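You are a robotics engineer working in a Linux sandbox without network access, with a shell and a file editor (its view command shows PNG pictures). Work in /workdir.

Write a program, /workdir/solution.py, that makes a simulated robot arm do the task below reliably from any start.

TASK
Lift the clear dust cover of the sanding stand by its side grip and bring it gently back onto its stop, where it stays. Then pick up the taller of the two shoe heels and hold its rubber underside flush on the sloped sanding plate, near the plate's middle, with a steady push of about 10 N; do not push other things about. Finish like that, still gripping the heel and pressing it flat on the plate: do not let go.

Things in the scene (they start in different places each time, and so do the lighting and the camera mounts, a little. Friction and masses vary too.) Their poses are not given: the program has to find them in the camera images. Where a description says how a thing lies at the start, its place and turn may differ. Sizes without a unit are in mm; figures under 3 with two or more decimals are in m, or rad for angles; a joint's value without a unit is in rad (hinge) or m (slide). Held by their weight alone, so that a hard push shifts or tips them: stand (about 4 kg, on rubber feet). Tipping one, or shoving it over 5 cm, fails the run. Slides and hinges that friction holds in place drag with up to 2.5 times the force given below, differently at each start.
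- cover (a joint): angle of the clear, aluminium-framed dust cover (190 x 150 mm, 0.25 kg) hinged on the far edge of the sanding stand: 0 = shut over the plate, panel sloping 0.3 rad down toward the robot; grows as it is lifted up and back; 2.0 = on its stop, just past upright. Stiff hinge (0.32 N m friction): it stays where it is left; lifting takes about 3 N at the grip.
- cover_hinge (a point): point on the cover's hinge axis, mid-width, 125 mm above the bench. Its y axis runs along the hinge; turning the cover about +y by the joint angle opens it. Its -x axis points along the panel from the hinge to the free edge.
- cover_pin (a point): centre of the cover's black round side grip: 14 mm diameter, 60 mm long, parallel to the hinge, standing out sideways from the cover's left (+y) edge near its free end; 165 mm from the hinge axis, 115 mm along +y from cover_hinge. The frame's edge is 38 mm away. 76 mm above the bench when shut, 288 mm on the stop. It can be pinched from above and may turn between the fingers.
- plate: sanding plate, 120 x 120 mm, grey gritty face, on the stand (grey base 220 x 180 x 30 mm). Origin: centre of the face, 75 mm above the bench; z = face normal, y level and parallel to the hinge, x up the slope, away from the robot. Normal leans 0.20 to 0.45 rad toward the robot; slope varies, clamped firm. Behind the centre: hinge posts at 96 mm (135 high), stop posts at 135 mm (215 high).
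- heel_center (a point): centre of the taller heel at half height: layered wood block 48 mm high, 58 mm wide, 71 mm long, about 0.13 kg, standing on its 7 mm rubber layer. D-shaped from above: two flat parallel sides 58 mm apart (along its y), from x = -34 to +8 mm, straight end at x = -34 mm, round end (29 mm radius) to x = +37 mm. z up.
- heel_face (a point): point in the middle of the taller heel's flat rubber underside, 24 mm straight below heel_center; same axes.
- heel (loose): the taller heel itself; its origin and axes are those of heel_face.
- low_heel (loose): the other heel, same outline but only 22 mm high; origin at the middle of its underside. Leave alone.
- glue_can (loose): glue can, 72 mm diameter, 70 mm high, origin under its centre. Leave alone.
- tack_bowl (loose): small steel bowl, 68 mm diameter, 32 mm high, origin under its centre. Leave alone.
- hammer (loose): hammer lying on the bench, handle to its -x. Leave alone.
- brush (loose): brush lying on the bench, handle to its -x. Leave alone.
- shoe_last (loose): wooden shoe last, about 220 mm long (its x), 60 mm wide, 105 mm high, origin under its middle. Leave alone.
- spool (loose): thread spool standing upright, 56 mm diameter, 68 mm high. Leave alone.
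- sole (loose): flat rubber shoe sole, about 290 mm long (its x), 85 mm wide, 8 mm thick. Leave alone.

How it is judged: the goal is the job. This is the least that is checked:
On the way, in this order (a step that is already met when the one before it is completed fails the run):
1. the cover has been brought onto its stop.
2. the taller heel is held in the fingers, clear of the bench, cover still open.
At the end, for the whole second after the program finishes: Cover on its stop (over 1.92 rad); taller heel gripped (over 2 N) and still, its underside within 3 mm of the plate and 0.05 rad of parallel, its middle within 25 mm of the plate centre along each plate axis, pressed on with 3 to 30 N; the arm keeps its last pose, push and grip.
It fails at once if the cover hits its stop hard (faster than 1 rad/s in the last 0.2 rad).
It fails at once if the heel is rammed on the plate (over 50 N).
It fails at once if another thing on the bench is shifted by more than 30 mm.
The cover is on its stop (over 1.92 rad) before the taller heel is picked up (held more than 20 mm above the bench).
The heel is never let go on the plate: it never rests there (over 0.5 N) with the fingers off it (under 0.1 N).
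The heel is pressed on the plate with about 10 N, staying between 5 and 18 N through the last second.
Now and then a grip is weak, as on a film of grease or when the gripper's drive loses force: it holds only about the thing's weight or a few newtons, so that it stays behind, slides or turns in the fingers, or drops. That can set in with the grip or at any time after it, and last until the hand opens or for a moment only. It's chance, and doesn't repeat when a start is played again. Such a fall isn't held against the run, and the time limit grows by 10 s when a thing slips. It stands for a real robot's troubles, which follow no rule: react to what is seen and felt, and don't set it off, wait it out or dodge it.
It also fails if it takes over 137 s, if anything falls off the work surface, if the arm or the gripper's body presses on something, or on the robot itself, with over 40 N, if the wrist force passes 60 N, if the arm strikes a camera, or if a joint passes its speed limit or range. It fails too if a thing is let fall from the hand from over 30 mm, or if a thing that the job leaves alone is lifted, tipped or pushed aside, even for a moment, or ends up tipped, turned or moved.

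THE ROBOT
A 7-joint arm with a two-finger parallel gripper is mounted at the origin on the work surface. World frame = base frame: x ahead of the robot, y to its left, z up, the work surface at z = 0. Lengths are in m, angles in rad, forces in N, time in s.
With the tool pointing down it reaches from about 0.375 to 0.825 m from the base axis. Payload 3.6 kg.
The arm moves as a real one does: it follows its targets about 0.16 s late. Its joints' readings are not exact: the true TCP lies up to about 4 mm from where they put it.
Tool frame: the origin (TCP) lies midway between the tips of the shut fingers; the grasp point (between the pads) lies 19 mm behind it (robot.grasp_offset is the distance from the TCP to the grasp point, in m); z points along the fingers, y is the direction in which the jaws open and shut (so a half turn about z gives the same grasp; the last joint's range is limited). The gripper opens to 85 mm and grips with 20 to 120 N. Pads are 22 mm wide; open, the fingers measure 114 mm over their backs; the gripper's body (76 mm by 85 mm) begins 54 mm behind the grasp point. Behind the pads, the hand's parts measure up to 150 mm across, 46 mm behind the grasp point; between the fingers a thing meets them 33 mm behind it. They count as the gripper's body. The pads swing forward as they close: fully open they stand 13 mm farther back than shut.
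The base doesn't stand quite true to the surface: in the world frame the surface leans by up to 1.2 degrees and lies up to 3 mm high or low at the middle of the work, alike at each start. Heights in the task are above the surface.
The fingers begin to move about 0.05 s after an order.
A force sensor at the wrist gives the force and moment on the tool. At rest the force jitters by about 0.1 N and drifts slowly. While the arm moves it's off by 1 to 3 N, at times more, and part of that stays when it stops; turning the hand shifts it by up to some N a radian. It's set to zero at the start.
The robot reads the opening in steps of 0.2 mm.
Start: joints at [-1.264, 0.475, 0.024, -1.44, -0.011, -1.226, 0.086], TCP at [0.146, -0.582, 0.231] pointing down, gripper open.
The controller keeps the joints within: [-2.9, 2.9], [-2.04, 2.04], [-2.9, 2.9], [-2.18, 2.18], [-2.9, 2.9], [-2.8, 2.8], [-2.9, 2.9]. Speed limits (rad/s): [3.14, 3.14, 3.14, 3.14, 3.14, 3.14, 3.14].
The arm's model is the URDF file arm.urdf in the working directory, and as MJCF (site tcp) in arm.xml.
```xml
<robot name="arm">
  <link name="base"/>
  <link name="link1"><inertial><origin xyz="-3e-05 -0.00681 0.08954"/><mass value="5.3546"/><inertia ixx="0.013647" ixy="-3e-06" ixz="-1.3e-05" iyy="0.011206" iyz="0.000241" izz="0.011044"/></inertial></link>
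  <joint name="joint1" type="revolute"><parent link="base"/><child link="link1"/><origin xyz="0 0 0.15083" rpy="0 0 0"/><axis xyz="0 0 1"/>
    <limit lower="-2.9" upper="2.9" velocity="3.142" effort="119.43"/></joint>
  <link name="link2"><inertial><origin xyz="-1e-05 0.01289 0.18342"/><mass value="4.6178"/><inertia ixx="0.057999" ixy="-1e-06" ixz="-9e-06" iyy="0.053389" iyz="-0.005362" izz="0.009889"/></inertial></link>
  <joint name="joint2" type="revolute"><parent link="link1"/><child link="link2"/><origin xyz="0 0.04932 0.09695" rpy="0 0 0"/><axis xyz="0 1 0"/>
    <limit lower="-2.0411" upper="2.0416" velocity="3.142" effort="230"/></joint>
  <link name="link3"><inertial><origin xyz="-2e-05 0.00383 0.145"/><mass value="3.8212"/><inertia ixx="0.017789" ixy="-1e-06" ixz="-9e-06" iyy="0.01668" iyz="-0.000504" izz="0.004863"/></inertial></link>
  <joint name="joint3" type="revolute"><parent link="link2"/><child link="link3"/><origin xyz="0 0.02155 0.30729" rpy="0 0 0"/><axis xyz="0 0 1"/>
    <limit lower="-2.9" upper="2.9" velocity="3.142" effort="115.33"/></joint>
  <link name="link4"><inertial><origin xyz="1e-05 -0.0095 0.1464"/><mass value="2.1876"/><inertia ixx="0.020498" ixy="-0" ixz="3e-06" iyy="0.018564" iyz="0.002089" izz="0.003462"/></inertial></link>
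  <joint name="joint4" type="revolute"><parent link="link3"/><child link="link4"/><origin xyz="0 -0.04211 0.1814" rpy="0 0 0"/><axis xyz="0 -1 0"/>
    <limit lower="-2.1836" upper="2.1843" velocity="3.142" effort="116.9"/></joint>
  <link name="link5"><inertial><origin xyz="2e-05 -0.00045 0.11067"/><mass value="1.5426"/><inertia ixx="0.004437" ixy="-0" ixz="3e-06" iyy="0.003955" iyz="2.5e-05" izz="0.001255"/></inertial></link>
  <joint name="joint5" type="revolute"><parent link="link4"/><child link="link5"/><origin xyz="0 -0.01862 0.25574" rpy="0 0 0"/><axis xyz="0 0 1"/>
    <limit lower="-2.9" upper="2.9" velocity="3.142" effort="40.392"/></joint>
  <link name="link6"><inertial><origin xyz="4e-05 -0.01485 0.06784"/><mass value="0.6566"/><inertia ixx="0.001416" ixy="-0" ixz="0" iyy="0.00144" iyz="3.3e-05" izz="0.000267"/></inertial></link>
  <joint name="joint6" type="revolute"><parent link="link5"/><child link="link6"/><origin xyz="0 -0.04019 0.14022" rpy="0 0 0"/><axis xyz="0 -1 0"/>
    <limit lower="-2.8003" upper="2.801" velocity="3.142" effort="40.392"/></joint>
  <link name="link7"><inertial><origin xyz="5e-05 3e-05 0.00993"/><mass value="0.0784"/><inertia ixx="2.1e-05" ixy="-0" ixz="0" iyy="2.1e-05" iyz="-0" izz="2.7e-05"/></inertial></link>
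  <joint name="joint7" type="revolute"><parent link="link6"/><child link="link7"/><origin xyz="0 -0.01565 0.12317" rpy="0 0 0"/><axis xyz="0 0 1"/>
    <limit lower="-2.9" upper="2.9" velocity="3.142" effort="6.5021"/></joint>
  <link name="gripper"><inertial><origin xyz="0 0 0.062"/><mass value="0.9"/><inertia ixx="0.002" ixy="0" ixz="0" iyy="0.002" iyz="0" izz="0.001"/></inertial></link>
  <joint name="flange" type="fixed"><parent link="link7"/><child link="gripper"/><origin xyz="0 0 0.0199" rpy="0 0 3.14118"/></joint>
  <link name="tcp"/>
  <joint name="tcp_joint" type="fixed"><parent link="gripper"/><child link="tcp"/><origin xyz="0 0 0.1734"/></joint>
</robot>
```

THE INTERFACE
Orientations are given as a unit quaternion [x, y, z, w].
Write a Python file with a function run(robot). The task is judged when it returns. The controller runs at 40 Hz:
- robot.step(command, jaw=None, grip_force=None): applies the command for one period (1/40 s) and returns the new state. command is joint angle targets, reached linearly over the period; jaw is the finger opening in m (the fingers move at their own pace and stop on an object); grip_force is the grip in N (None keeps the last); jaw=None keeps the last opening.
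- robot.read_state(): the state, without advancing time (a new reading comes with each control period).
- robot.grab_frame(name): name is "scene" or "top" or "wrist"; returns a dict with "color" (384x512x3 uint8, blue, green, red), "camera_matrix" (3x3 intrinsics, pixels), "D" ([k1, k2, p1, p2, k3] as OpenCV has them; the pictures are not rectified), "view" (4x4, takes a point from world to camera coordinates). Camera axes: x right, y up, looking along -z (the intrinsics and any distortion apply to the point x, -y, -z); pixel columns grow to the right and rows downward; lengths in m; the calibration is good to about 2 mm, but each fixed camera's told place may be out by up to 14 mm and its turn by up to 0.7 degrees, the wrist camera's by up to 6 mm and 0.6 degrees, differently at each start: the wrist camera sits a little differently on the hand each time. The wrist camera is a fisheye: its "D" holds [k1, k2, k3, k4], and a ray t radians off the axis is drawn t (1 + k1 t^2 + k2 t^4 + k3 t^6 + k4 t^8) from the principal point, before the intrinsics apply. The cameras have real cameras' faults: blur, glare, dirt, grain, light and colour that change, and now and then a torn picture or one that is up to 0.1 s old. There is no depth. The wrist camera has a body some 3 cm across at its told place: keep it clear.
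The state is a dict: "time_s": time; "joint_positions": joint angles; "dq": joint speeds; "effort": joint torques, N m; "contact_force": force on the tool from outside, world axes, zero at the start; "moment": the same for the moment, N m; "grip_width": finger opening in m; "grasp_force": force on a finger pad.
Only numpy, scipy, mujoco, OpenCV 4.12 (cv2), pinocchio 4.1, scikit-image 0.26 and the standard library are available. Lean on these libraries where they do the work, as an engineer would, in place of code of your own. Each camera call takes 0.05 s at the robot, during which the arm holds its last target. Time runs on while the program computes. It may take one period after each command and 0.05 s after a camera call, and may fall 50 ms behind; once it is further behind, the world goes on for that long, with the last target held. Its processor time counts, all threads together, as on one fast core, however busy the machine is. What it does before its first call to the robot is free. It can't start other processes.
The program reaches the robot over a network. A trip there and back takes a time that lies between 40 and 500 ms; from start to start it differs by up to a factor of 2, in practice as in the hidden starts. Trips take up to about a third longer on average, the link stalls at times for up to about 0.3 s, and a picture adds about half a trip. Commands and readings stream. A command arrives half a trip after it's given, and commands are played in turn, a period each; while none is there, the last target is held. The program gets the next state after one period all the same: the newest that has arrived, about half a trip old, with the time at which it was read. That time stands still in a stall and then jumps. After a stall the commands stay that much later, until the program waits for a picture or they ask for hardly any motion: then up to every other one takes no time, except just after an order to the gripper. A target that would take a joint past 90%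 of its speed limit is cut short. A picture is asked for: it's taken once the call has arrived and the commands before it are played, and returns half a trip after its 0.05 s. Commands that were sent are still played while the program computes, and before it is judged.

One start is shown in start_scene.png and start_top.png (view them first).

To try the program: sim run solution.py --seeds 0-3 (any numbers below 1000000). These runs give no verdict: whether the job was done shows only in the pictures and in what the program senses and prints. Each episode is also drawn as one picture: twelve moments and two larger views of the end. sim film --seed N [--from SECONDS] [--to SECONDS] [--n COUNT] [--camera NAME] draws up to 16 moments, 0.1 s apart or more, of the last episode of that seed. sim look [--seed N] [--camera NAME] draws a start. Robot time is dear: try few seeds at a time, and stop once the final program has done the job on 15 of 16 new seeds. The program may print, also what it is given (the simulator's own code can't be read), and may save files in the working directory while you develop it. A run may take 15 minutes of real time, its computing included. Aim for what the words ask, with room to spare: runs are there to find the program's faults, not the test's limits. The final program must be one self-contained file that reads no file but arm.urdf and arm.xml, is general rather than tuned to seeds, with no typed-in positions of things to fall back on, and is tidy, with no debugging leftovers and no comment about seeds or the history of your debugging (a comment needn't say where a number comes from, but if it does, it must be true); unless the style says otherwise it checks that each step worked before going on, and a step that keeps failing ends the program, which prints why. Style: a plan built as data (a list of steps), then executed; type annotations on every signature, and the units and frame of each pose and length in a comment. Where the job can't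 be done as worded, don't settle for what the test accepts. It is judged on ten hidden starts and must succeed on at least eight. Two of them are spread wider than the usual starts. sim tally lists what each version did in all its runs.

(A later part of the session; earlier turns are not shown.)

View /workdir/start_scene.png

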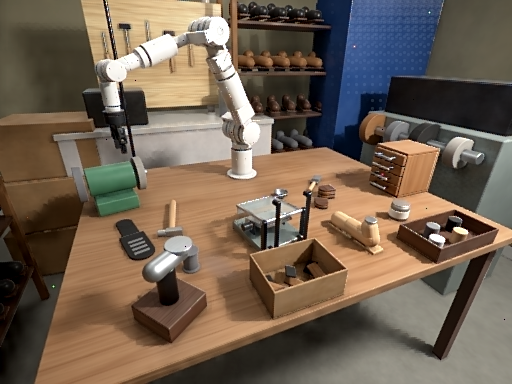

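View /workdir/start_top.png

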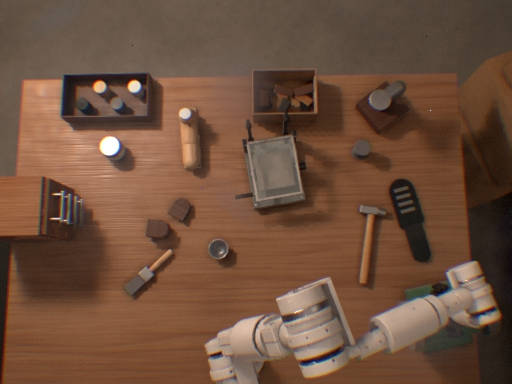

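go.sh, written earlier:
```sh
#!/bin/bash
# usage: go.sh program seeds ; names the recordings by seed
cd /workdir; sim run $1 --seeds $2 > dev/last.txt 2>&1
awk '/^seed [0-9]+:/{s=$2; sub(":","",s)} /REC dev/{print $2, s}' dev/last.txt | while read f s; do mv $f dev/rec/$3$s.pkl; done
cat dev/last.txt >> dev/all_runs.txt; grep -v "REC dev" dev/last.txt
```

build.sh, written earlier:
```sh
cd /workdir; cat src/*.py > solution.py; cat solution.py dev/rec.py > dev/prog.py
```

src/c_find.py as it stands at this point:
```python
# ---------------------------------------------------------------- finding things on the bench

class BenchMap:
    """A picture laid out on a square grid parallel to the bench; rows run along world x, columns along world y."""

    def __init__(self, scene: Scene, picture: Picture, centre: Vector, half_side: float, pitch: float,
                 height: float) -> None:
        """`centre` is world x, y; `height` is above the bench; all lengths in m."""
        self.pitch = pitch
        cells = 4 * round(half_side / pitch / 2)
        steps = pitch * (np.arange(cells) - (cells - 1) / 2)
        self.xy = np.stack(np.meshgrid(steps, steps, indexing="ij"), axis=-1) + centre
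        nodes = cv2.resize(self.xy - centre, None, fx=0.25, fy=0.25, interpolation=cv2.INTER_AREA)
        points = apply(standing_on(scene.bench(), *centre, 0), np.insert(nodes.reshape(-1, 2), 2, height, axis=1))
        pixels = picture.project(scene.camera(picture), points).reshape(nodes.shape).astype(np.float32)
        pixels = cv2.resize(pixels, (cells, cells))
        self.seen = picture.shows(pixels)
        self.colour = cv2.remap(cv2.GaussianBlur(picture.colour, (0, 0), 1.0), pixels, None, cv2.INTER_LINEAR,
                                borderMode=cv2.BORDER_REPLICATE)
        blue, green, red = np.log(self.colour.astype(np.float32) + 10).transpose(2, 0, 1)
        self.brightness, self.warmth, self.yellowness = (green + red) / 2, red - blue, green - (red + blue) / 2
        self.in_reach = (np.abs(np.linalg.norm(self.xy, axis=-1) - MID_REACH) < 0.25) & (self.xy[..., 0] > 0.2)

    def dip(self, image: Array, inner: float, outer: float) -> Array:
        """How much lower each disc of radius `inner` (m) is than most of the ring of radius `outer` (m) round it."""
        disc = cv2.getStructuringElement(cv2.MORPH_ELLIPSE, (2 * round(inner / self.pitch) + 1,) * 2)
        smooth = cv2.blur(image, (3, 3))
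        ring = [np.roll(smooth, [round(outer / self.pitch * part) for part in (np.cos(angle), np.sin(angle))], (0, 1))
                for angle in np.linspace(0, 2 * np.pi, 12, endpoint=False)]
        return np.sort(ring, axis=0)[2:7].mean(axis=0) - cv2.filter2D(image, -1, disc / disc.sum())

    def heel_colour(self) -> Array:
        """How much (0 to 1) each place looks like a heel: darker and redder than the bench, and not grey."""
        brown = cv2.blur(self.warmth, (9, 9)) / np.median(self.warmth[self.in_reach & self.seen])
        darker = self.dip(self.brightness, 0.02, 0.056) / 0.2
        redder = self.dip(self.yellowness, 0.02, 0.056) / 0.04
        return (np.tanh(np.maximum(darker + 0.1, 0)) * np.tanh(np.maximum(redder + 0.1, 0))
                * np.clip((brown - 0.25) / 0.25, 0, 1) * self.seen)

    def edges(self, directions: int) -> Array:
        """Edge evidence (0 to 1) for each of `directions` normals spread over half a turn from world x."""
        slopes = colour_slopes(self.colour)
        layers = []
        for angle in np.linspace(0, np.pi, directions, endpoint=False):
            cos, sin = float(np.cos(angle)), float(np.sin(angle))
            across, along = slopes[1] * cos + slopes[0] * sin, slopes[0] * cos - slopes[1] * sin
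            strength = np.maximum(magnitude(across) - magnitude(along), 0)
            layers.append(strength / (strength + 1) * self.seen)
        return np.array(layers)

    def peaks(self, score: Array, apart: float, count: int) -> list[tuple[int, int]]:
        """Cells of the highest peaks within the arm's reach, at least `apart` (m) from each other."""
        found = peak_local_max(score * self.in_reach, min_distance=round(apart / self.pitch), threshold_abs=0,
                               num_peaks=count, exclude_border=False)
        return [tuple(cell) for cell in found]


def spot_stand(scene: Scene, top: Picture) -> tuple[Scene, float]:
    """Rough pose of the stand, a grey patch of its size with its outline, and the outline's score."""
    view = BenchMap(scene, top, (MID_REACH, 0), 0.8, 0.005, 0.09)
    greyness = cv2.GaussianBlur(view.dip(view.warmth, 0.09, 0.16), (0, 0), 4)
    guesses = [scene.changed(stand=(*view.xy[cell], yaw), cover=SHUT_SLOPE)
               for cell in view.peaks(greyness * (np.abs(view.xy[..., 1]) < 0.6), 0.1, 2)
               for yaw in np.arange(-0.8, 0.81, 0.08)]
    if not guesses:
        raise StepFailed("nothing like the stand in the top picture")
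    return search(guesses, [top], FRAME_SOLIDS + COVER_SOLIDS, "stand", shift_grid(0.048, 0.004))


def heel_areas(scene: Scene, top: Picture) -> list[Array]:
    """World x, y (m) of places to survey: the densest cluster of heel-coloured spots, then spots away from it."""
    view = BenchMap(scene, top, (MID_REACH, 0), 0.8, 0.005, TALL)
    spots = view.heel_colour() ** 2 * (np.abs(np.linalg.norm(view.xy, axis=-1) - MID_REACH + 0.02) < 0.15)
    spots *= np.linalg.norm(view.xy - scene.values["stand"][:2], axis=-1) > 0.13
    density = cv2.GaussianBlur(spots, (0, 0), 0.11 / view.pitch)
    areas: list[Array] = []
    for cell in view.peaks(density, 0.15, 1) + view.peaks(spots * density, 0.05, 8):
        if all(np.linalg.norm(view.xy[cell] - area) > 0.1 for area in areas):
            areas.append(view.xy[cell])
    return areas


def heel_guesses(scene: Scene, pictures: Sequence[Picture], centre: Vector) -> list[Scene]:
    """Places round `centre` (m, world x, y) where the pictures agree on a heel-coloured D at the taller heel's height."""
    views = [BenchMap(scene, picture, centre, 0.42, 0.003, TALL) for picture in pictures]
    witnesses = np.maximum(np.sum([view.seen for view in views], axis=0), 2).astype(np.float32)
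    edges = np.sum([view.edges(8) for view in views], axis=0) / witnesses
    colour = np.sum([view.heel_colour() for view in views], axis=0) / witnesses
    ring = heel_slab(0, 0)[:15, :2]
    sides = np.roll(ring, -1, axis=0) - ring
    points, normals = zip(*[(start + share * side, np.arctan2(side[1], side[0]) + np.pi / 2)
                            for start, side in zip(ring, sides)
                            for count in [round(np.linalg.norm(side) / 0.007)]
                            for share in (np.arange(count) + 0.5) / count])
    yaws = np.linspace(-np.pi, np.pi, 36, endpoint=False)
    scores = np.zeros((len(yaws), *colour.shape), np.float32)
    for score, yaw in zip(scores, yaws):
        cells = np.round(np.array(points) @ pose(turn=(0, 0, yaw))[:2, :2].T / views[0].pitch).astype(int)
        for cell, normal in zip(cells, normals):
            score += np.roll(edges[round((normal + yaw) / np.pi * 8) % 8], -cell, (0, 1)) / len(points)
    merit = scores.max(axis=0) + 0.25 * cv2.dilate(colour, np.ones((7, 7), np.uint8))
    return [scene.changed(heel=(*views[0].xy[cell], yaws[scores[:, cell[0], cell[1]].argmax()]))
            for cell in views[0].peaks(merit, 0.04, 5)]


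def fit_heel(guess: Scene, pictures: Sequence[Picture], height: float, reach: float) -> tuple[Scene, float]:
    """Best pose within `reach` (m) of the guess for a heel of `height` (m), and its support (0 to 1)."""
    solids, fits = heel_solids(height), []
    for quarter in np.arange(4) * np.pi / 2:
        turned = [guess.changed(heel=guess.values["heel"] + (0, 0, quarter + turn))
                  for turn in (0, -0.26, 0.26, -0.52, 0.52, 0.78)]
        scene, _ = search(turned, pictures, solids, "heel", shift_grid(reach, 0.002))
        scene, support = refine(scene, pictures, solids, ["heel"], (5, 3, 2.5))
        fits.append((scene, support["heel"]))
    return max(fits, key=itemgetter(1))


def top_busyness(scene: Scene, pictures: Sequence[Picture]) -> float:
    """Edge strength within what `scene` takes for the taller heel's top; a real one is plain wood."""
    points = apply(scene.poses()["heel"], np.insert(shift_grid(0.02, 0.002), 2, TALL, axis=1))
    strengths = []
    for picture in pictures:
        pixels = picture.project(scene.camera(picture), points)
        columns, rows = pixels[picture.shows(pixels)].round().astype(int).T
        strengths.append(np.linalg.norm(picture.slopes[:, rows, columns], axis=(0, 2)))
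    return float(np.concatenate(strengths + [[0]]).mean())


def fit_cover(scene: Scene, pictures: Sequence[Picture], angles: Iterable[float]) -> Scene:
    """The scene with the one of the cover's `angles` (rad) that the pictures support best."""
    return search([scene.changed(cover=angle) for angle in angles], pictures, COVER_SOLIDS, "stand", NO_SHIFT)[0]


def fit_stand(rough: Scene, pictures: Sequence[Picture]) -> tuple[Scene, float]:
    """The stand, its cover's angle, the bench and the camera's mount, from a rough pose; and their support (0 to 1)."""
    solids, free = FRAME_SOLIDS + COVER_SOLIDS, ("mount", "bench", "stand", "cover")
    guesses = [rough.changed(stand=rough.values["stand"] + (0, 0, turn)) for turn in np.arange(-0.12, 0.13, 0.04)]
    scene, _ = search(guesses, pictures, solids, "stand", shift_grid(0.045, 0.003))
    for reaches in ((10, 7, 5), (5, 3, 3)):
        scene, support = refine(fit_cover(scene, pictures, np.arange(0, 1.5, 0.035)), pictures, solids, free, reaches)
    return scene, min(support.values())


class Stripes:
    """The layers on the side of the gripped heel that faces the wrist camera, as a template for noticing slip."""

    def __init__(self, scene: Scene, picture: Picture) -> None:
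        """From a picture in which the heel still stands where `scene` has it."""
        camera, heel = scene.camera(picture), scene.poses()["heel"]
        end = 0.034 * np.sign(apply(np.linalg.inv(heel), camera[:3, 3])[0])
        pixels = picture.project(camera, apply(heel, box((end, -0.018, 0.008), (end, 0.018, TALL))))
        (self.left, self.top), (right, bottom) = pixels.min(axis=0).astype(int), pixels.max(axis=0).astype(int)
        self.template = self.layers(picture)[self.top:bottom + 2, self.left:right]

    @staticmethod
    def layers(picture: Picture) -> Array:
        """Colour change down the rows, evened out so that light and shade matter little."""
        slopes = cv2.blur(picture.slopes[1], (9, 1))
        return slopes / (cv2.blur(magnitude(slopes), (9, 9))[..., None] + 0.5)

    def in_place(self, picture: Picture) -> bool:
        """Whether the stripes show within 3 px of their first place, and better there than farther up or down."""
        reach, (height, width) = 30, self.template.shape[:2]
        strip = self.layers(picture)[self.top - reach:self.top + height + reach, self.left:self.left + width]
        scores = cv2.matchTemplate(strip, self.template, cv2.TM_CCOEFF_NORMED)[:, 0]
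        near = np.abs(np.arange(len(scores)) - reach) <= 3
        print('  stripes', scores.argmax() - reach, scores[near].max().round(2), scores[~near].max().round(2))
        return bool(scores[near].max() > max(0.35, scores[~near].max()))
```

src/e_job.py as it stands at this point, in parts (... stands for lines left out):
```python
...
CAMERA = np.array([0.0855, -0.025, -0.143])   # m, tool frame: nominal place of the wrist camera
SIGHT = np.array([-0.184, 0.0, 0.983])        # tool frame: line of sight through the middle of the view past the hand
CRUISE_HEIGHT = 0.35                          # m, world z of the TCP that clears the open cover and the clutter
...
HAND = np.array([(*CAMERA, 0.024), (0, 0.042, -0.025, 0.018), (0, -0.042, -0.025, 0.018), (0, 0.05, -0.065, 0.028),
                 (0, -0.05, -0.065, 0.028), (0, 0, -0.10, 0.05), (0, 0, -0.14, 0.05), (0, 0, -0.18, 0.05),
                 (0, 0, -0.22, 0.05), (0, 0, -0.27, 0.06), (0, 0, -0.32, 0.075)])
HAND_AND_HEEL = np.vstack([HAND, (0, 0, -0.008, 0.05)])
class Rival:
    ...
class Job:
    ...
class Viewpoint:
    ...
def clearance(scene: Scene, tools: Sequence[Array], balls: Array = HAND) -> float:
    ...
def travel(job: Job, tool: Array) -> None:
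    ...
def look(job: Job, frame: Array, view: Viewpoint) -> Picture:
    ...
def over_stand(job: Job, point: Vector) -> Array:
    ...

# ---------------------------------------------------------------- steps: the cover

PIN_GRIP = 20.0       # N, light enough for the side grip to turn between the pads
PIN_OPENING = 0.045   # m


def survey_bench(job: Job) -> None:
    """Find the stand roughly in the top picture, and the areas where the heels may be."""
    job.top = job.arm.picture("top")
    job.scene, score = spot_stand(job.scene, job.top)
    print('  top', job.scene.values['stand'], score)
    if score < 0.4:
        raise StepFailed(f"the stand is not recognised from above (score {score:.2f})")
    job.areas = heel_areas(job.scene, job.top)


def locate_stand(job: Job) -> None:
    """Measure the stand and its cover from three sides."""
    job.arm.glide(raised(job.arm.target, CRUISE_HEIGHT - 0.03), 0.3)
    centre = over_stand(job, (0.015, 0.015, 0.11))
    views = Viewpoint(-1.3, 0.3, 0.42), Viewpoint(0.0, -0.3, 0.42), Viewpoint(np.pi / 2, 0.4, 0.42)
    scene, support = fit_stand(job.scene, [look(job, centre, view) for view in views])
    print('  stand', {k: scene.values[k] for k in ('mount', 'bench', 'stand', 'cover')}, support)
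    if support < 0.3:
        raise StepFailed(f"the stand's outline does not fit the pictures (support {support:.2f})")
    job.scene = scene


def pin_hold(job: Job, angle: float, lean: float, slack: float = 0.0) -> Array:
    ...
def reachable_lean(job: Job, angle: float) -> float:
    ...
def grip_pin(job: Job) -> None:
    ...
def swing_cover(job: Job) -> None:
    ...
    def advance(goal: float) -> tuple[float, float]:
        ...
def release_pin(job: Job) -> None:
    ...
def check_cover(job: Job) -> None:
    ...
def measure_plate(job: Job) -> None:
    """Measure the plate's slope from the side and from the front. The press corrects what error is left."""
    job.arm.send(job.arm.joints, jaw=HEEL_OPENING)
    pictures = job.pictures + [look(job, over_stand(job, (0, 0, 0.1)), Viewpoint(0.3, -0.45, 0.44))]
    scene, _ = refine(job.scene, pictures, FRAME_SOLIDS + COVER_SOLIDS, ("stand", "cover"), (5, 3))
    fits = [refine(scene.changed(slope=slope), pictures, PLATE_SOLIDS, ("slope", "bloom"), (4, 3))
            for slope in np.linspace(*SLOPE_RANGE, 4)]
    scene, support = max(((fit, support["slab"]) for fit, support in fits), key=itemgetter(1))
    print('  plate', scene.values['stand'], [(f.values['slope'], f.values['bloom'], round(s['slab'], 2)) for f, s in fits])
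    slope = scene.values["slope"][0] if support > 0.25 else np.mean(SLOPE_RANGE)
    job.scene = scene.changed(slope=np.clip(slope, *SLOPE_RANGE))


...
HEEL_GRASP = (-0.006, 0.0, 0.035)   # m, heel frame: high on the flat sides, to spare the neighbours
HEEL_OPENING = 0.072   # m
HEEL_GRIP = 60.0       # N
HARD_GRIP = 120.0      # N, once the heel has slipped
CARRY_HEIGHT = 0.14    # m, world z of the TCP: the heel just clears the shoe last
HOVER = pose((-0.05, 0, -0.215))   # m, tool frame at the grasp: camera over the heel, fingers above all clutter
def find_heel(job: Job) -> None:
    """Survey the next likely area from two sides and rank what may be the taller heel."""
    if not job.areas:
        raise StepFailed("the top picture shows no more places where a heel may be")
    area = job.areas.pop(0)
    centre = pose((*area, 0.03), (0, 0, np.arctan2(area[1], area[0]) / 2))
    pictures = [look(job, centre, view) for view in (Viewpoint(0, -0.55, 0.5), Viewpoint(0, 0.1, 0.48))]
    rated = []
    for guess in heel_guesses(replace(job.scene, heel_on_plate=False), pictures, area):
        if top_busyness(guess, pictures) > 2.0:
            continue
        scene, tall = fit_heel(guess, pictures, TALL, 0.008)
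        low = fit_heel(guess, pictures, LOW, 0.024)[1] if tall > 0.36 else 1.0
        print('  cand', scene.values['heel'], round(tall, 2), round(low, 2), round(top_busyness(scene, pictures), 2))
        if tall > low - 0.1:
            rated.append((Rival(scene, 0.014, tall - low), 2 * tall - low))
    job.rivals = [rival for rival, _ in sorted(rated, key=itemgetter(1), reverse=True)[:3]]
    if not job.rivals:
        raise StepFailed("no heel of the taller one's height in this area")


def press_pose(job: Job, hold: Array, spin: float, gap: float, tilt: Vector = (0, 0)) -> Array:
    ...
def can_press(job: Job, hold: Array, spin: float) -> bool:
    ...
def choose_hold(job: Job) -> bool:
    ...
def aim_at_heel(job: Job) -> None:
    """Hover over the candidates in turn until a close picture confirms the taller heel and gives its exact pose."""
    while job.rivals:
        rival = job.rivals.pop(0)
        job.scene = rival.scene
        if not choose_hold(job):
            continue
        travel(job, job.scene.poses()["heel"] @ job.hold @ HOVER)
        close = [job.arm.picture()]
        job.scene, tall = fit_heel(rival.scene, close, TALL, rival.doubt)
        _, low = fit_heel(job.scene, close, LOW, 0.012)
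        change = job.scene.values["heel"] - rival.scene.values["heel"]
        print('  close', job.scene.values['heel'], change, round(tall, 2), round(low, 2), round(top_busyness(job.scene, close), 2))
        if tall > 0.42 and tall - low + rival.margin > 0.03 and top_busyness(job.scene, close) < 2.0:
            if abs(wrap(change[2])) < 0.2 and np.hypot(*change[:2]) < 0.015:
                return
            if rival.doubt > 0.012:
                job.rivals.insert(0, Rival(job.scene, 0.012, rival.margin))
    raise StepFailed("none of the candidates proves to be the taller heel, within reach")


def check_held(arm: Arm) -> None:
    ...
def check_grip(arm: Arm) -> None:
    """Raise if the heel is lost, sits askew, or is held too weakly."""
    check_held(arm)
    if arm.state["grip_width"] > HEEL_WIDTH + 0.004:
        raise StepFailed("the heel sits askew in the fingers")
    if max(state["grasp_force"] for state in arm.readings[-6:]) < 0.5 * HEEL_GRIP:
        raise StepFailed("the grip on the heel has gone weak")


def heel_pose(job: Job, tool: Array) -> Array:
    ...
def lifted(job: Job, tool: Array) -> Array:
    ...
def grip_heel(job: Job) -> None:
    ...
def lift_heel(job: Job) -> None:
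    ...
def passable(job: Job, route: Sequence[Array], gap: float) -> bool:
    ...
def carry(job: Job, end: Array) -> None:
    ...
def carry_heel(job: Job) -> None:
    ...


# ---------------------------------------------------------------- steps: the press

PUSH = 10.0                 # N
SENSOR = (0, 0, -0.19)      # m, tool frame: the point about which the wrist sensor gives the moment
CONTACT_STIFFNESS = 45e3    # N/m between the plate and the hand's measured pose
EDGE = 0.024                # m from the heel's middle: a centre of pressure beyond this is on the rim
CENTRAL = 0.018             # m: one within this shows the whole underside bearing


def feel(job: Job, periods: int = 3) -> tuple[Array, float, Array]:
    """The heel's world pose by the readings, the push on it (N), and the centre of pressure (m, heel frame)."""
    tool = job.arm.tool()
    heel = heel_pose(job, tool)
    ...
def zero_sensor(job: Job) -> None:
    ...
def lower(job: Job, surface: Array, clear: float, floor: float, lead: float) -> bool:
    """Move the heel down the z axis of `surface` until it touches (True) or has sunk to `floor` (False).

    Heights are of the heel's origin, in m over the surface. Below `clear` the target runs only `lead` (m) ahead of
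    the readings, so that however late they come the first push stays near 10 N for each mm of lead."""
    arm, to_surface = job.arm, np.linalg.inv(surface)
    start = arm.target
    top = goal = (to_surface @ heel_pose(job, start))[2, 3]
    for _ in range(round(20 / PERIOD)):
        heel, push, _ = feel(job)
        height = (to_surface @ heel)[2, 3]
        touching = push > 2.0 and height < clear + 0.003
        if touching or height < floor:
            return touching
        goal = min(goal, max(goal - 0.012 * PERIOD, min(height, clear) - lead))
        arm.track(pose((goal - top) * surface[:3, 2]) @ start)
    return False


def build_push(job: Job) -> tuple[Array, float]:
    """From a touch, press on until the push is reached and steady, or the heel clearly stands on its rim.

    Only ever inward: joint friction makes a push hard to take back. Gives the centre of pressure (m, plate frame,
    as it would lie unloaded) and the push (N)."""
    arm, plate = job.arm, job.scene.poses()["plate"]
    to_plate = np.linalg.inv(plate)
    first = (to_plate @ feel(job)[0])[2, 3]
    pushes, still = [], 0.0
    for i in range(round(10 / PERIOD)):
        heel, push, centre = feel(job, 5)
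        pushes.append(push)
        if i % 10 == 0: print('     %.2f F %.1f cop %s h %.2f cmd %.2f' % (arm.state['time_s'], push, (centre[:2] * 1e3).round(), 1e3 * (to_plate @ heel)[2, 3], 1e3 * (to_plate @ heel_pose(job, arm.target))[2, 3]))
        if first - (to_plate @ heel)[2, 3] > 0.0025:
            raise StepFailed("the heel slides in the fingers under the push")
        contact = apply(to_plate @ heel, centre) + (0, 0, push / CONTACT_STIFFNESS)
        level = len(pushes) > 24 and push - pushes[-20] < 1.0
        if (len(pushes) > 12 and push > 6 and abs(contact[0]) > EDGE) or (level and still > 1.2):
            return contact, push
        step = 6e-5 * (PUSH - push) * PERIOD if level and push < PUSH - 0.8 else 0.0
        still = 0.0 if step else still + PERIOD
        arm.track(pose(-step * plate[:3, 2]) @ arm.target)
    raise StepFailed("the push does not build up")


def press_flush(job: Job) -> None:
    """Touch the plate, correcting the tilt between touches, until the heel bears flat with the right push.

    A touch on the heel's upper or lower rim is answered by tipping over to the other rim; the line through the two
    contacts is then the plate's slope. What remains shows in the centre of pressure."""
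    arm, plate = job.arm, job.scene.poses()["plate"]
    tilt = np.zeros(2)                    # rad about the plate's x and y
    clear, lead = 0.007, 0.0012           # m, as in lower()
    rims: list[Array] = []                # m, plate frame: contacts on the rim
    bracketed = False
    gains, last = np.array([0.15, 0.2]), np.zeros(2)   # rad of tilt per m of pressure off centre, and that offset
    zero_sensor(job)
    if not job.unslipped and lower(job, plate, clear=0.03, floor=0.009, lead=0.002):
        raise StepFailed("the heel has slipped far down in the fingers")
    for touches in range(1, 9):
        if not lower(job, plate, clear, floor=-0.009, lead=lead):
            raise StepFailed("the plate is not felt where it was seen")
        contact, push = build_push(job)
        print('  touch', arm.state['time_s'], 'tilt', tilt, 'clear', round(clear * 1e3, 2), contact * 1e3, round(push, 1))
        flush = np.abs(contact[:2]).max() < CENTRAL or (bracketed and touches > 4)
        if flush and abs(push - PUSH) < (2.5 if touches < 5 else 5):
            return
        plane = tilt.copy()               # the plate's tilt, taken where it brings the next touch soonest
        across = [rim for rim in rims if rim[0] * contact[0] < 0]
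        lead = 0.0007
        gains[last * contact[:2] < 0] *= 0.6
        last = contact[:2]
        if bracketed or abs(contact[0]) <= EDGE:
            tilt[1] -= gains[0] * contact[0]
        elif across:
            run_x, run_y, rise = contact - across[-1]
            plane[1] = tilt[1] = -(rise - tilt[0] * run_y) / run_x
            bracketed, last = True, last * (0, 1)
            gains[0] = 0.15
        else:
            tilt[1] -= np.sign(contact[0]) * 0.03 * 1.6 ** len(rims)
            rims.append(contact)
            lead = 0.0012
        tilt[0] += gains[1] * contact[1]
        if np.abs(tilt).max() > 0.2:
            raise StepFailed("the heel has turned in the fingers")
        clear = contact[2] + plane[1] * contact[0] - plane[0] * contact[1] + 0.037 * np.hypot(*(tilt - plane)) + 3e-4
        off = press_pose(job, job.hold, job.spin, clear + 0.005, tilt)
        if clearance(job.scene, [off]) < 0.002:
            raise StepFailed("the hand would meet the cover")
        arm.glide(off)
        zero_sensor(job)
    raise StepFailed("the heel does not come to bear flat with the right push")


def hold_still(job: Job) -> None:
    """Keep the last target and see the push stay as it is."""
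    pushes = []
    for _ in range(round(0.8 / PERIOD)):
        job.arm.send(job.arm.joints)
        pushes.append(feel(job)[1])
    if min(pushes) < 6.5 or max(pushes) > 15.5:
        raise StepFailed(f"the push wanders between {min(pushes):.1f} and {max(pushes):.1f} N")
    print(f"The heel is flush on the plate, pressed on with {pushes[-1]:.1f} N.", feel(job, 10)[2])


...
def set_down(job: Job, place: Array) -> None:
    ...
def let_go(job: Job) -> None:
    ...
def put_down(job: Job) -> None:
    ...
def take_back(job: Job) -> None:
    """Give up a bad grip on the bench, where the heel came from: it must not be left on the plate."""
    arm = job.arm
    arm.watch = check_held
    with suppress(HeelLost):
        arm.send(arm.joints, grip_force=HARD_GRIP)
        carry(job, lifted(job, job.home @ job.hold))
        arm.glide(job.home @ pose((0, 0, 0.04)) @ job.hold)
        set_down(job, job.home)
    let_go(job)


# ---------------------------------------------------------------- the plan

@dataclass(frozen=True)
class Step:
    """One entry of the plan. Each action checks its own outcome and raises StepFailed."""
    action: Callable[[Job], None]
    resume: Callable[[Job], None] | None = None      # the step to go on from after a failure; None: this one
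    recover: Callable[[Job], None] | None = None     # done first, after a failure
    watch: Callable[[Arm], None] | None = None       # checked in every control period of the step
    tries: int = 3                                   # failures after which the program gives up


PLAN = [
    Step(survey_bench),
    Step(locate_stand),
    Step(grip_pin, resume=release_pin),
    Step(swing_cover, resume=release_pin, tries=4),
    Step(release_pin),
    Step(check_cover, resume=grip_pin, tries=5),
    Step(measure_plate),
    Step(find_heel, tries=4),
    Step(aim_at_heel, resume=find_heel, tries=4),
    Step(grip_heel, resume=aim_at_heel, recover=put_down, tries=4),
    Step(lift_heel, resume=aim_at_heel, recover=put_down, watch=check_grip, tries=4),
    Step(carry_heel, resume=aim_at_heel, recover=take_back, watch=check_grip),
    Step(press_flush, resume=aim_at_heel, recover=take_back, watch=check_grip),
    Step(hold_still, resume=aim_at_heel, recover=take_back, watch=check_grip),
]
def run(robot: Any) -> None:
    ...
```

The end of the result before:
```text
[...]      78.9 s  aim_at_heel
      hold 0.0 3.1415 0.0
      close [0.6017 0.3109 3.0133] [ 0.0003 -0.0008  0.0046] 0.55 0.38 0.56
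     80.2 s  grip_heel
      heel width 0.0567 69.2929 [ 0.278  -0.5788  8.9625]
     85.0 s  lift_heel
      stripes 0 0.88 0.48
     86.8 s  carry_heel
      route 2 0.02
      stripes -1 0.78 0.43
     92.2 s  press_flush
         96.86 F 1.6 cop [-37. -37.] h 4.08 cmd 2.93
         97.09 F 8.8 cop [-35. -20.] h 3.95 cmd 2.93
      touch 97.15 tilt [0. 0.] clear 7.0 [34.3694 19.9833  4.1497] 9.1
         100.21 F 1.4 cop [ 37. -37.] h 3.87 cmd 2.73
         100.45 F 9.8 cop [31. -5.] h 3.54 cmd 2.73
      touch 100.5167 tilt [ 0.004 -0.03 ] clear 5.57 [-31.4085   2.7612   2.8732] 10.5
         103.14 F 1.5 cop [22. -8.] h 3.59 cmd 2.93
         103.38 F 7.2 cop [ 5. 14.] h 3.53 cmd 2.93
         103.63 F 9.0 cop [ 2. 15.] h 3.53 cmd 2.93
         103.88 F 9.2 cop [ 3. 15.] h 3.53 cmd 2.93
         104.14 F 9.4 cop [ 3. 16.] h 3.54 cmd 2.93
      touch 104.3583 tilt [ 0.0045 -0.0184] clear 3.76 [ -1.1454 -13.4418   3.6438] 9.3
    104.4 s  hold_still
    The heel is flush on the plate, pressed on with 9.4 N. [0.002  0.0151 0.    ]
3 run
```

```bash
cd /workdir && python3 - <<'E'
s=open('/workdir/src/c_find.py').read()
s=s.replace("max(0.35, scores[~near].max()))","max(0.25, scores[~near].max() + 0.03))")
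open('/workdir/src/c_find.py','w').write(s)
s=open('/workdir/src/e_job.py').read()
s=s.replace("< 0.5 * HEEL_GRIP","< 0.8 * HEEL_GRIP").replace("Rival(scene, 0.014,","Rival(scene, 0.02,").replace("if tall > 0.42 and","if tall > 0.36 and")
s=s.replace("EDGE = 0.024 ","EDGE = 0.025 ").replace("CENTRAL = 0.018 ","CENTRAL = 0.022 ").replace("np.array([0.15, 0.2])","np.array([0.12, 0.13])").replace("gains[0] = 0.15","gains[0] = 0.12")
s=s.replace("push < PUSH - 0.8","push < PUSH - 1.3").replace("step = 6e-5 *","step = 8e-5 *")
s=s.replace("touching = push > 2.0 and height < clear + 0.003","touching = push > (2.0 if height < clear + 0.003 else 5.0)")
s=s.replace("if i % 10 == 0: print(","if i % 40 == 39: print(")
s=s.replace("[(f.values['slope'], f.values['bloom'], round(s['slab'], 2)) for f, s in fits]","scene.values['slope'], support")
open('/workdir/src/e_job.py','w').write(s)
E
sh dev/build.sh; dev/go.sh dev/prog.py 6,7,9,13,25,28 f | grep -v -e " top \[" -e "pin width" -e "survey_bench" -e "locate_stand" -e release_pin -e "hold_still"
```

```text
seed 6: ran (117.12 s, 4.74 s of it while the program computed)
  peaks : {'wrist_N': 18.64, 'joint_speed': 0.43}
      stand {'mount': ([-0.0018, -0.0007,  0.0015,  0.0027,  0.0059, -0.0012]), 'bench': ([ 0.0017, -0.0143, -0.0049]), 'stand': ([ 0.5456, -0.2016, -0.0566]), 'cover': ([0.2062])} 0.5713
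     10.3 s  grip_pin
     16.2 s  swing_cover
      stop at 1.9908 6.1373 4.1355 0.0030
     26.7 s  check_cover
      cover [ 0.5456 -0.1986 -0.0563] 2.0053 {'stand': 0.6175, 'cover': 0.4716}
     28.6 s  measure_plate
      plate [ 0.5436 -0.1986 -0.0602] [0.4691] 0.8480
     32.0 s  find_heel
      cand [ 0.4142  0.4439 -0.4022] 0.65 0.39 0.69
      cand [ 0.4512  0.5697 -3.1421] 0.38 0.34 2.16
      cand [0.5403 0.2008 1.8229] 0.36 1.0 0.73
      cand [0.6466 0.2228 2.8776] 0.46 0.39 0.9
      cand [0.6879 0.3632 3.3967] 0.4 0.37 0.58
     40.9 s  aim_at_heel
      hold 0.0 0.0 0.0
      close [ 0.4147  0.4438 -0.4008] [ 0.0005 -0.      0.0014] 0.67 0.45 0.56
     45.3 s  grip_heel
      heel width 0.0569 68.7464 [-0.5818  1.0117 10.7674]
     50.0 s  lift_heel
      stripes 0 0.31 0.28
      stripes -5 0.33 0.37
             failed: the heel slipped in the fingers as it was lifted
     58.4 s  aim_at_heel
      hold 0.0 0.0 0.0
      close [ 0.4146  0.4428 -0.4087] [-0.0001 -0.0011 -0.0078] 0.65 0.43 0.55
     59.6 s  grip_heel
      heel width 0.0569 68.7323 [-0.6009  0.6725 11.3402]
     64.5 s  lift_heel
      stripes -5 0.3 0.35
      stripes -3 0.34 0.33
             failed: the heel slipped in the fingers as it was lifted
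     72.9 s  aim_at_heel
      hold 0.0 0.0 0.0
      close [ 0.4146  0.4419 -0.3992] [-0.     -0.001   0.0097] 0.66 0.5 0.55
     74.1 s  grip_heel
      heel width 0.0569 68.7812 [-0.6459  0.6565 11.2761]
     79.0 s  lift_heel
      stripes 2 0.31 0.21
     80.8 s  carry_heel
      route 2 0.02
      stripes 23 0.09 0.19
     88.3 s  press_flush
      touch 99.7667 tilt [0. 0.] clear 7.0 [-30.2619 -15.4391   0.7408] 11.4
      touch 102.7417 tilt [-0.002  0.03 ] clear 2.15 [30.1679 -5.1004  0.4719] 6.8
         106.37 F 14.5 cop [-0. 18.] h 0.42 cmd -0.16
      touch 106.6167 tilt [-0.0027  0.0041] clear 0.91 [-1.3977 18.5738  0.7099] 14.6
         110.46 F 12.9 cop [-6. -0.] h 0.46 cmd -0.16
      touch 110.7167 tilt [-0.0012  0.0043] clear 1.11 [-6.0839  0.0066  0.7656] 12.9
         114.34 F 15.1 cop [ 0. -6.] h 0.41 cmd -0.15
      touch 114.5917 tilt [-0.0012  0.005 ] clear 1.07 [-0.7301 -6.7562  0.7495] 15.0
    The heel is flush on the plate, pressed on with 15.0 N. [ 0.0001 -0.0073  0.    ]
seed 7: ran (76.61 s, 3.73 s of it while the program computed)
  peaks : {'wrist_N': 17.56, 'joint_speed': 0.47}
      stand {'mount': ([ 0.0035,  0.0014, -0.0001,  0.0047, -0.0012,  0.0036]), 'bench': ([ 0.0008, -0.0104, -0.0026]), 'stand': ([ 0.4753, -0.0382, -0.1213]), 'cover': ([0.2688])} 0.6174
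      9.7 s  grip_pin
     15.5 s  swing_cover
      stop at 1.9949 8.1465 6.1038 0.0027
     28.0 s  check_cover
      cover [ 0.4788 -0.0392 -0.122 ] 1.9936 {'stand': 0.6675, 'cover': 0.6133}
     30.4 s  measure_plate
      plate [ 0.4773 -0.0376 -0.1199] [0.2791] 0.7840
     33.3 s  find_heel
      cand [0.3944 0.3632 0.4132] 0.77 0.46 0.47
      cand [0.5074 0.2074 1.2733] 0.43 0.66 0.48
      cand [ 0.4017  0.3055 -2.7598] 0.29 1.0 1.42
     38.9 s  aim_at_heel
      hold 0.16 0.0 0.0
      close [0.3839 0.3583 0.4191] [-0.0105 -0.0049  0.0059] 0.79 0.52 0.51
     41.9 s  grip_heel
      heel width 0.0569 69.2522 [ 1.3548  1.5895 16.9775]
     46.5 s  lift_heel
      stripes -13 0.04 0.55
      stripes -13 0.1 0.51
             failed: the heel slipped in the fingers as it was lifted
     51.6 s  aim_at_heel
      hold 0.16 0.0 0.0
      close [0.3941 0.3628 0.4039] [ 0.0094  0.0036 -0.0157] 0.66 0.51 0.44
     52.9 s  grip_heel
      heel width 0.0569 69.3635 [ 1.59    1.658  15.7912]
     57.4 s  lift_heel
      stripes 0 0.93 0.46
     58.9 s  carry_heel
      route 2 0.0131
      stripes 0 0.72 0.34
     64.3 s  press_flush
         69.86 F 18.5 cop [-7. 21.] h 2.93 cmd 1.92
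      touch 70.1083 tilt [0. 0.] clear 7.0 [-6.582  22.0785  3.3381] 18.4
         73.94 F 11.0 cop [ -2. -14.] h 2.98 cmd 2.36
      touch 74.1917 tilt [0.0029 0.0008] clear 3.75 [ -2.9855 -13.993    3.1883] 10.9
    The heel is flush on the plate, pressed on with 10.9 N. [-0.0038 -0.0138  0.    ]
seed 9: ran (76.37 s, 2.88 s of it while the program computed)
  peaks : {'wrist_N': 17.01, 'joint_speed': 0.6}
      stand {'mount': ([-0.0017,  0.0004,  0.0001, -0.0045, -0.0015, -0.0081]), 'bench': ([ 0.0025, -0.0094, -0.006 ]), 'stand': ([ 0.5827, -0.1588,  0.1086]), 'cover': ([0.2737])} 0.6068
      9.3 s  grip_pin
     14.8 s  swing_cover
      stop at 1.9974 6.2658 4.0443 -0.0007
     24.2 s  check_cover
      cover [ 0.5819 -0.1592  0.1043] 2.0018 {'stand': 0.6633, 'cover': 0.5554}
     26.6 s  measure_plate
      plate [ 0.5824 -0.1584  0.1099] [0.3679] 0.7799
     29.8 s  find_heel
      cand [0.5295 0.1626 1.8482] 0.41 0.61 0.59
      cand [ 0.529   0.2923 -1.9581] 0.64 0.44 0.61
      cand [0.69   0.1844 2.3974] 0.26 1.0 1.89
      cand [ 0.6374  0.3856 -0.7434] 0.32 1.0 0.11
     37.0 s  aim_at_heel
      hold 0.0 0.0 0.0
      close [ 0.5316  0.2913 -1.9573] [ 0.0027 -0.0009  0.0008] 0.69 0.48 0.61
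     41.3 s  grip_heel
      heel width 0.0569 68.1502 [-1.0097 -0.0748 11.6605]
     45.7 s  lift_heel
      stripes 0 0.8 0.42
     47.3 s  carry_heel
      route 2 0.02
      stripes 0 0.58 0.21
     53.1 s  press_flush
         58.45 F 17.5 cop [  9. -21.] h 3.23 cmd 2.30
      touch 58.7083 tilt [0. 0.] clear 7.0 [  8.0386 -19.8534   3.6183] 17.5
         62.38 F 12.6 cop [  9. -16.] h 3.22 cmd 2.71
      touch 62.6333 tilt [-0.0026 -0.001 ] clear 4.02 [  8.926  -15.1361   3.5368] 12.6
         66.03 F 12.7 cop [  4. -26.] h 3.17 cmd 2.65
      touch 66.3583 tilt [-0.0045 -0.002 ] clear 3.87 [  2.1837 -26.3203   3.5674] 12.8
         69.88 F 12.7 cop [ 15. -16.] h 3.08 cmd 2.56
      touch 70.1333 tilt [-0.008  -0.0023] clear 3.87 [ 13.5995 -15.7526   3.5124] 12.8
         73.67 F 12.9 cop [  7. -19.] h 3.02 cmd 2.48
      touch 73.9333 tilt [-0.01   -0.0039] clear 3.75 [  7.3245 -19.5581   3.557 ] 12.9
    The heel is flush on the plate, pressed on with 13.0 N. [ 0.0069 -0.0193  0.    ]
seed 13: ran (86.75 s, 4.41 s of it while the program computed)
  peaks : {'wrist_N': 15.63, 'joint_speed': 0.44}
      stand {'mount': ([-0.0024,  0.0001,  0.0007, -0.0046, -0.0029, -0.0078]), 'bench': ([ 0.0036, -0.0082, -0.0046]), 'stand': ([ 0.5415, -0.1742, -0.1005]), 'cover': ([0.2851])} 0.6280
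     10.2 s  grip_pin
     16.3 s  swing_cover
      stop at 1.9975 5.9570 3.7811 -8.8137e-05
     27.2 s  check_cover
      cover [ 0.5419 -0.1753 -0.1048] 1.9943 {'cover': 0.5762, 'stand': 0.6500}
     29.1 s  measure_plate
      plate [ 0.5415 -0.1737 -0.1016] [0.2213] 0.8356
     32.4 s  find_heel
      cand [ 0.645  -0.4584 -2.0067] 0.48 0.35 0.89
      cand [ 0.6703  0.1281 -3.3248] 0.34 1.0 1.62
      cand [0.8022 0.1504 0.0209] 0.37 0.39 0.91
     39.5 s  aim_at_heel
      hold 0.0 3.1415 0.0
             failed: the way there is out of reach
     39.5 s  find_heel
      cand [ 0.5109  0.4061 -0.2018] 0.59 0.69 1.28
             failed: no heel of the taller one's height in this area
     48.8 s  find_heel
      cand [ 0.6227  0.2808 -2.9504] 0.74 0.42 0.66
      cand [ 0.5409  0.4209 -0.2406] 0.56 0.78 1.58
      cand [0.6371 0.4324 1.7512] 0.37 0.34 0.1
      cand [0.669  0.1747 2.9955] 0.38 0.43 1.58
     56.3 s  aim_at_heel
      hold 0.0 3.1415 0.0
      close [ 0.6209  0.2818 -2.9543] [-0.0019  0.001  -0.0039] 0.76 0.49 0.42
     60.5 s  grip_heel
      heel width 0.0567 68.4611 [-0.3046 -0.8053 10.4149]
     65.5 s  lift_heel
      stripes 0 0.96 0.47
     67.3 s  carry_heel
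      route 3 0.0113
      stripes -1 0.81 0.43
     73.6 s  press_flush
         79.49 F 15.9 cop [-10.  16.] h 3.64 cmd 2.56
      touch 79.75 tilt [0. 0.] clear 7.0 [ 10.6254 -15.1195   3.9981] 15.9
         83.94 F 9.1 cop [  3. -19.] h 3.69 cmd 3.12
      touch 84.2 tilt [-0.002  -0.0013] clear 4.38 [-1.8791 19.2313  3.8699] 9.1
    The heel is flush on the plate, pressed on with 9.0 N. [ 0.0033 -0.0199  0.    ]
seed 25: stopped at 36.73 s: the force at the wrist passed 60 N (36.73 s, 1.57 s of it while the program computed)
  peaks : {'wrist_N': 60.45, 'joint_speed': 0.43}
      stand {'mount': ([-0.0124, -0.0025,  0.0212,  0.0165,  0.0326, -0.0604]), 'bench': ([-0.0276, -0.0376, -0.0194]), 'stand': ([ 0.5607, -0.3069,  0.0028]), 'cover': ([0.0577])} 0.4524
      9.1 s  grip_pin
     14.3 s  swing_cover
      stop at 2.0277 7.4777 5.5151 -0.005
     30.7 s  check_cover
      cover [ 0.5589 -0.3037  0.0354] 1.9290 {'cover': 0.2276, 'stand': 0.3488}
             failed: the cover stands at 1.93 rad, short of its stop
     33.3 s  grip_pin
seed 28: ran (70.78 s, 3.59 s of it while the program computed)
  peaks : {'wrist_N': 17.67, 'joint_speed': 0.46}
      stand {'mount': ([ 0.0053,  0.0005, -0.0012, -0.0141, -0.0019,  0.0027]), 'bench': ([-0.0014, -0.0115, -0.0068]), 'stand': ([ 0.4685, -0.0717, -0.203 ]), 'cover': ([0.1094])} 0.5968
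      8.9 s  grip_pin
     14.2 s  swing_cover
      stop at 1.9852 7.2058 5.1477 0.0017
     26.0 s  check_cover
      cover [ 0.4715 -0.0719 -0.206 ] 1.9913 {'stand': 0.6265, 'cover': 0.7046}
     28.3 s  measure_plate
      plate [ 0.4714 -0.0708 -0.2039] [0.2266] 0.8409
     31.0 s  find_heel
      cand [0.6408 0.4081 0.2611] 0.36 0.35 0.62
      cand [0.6228 0.2934 2.6682] 0.53 0.36 0.5
      cand [ 0.6651  0.1978 -3.1701] 0.4 0.47 1.05
      cand [0.4686 0.375  2.5119] 0.38 0.52 0.86
      cand [ 0.5843 -0.0666  1.4752] 0.37 0.44 1.53
     37.7 s  aim_at_heel
      hold 0.16 3.1415 0.5
      close [0.6221 0.2956 2.6638] [-0.0007  0.0022 -0.0045] 0.51 0.37 0.54
     41.4 s  grip_heel
      heel width 0.0571 68.5130 [-0.2648 -0.6901 10.4691]
     45.7 s  lift_heel
      stripes 0 0.79 0.49
     47.2 s  carry_heel
      route 3 0.0132
      stripes -1 0.5 0.37
     52.7 s  press_flush
      touch 57.45 tilt [0. 0.] clear 7.0 [-31.5899  -5.0853   3.2067] 11.7
      touch 60.825 tilt [-0.0007  0.03  ] clear 4.62 [45.7644 -6.1331  1.8352] 10.6
         64.17 F 8.9 cop [-15. -18.] h 2.67 cmd 2.06
      touch 64.425 tilt [-0.0015  0.0177] clear 2.97 [ 2.8766 22.0947  2.7784] 8.9
         68.13 F 9.3 cop [ 5. -1.] h 2.64 cmd 2.00
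      touch 68.375 tilt [0.0003 0.0174] clear 3.23 [-3.6378 -1.8126  2.9104] 9.3
    The heel is flush on the plate, pressed on with 9.3 N. [0.0036 0.0009 0.    ]
6 run
```

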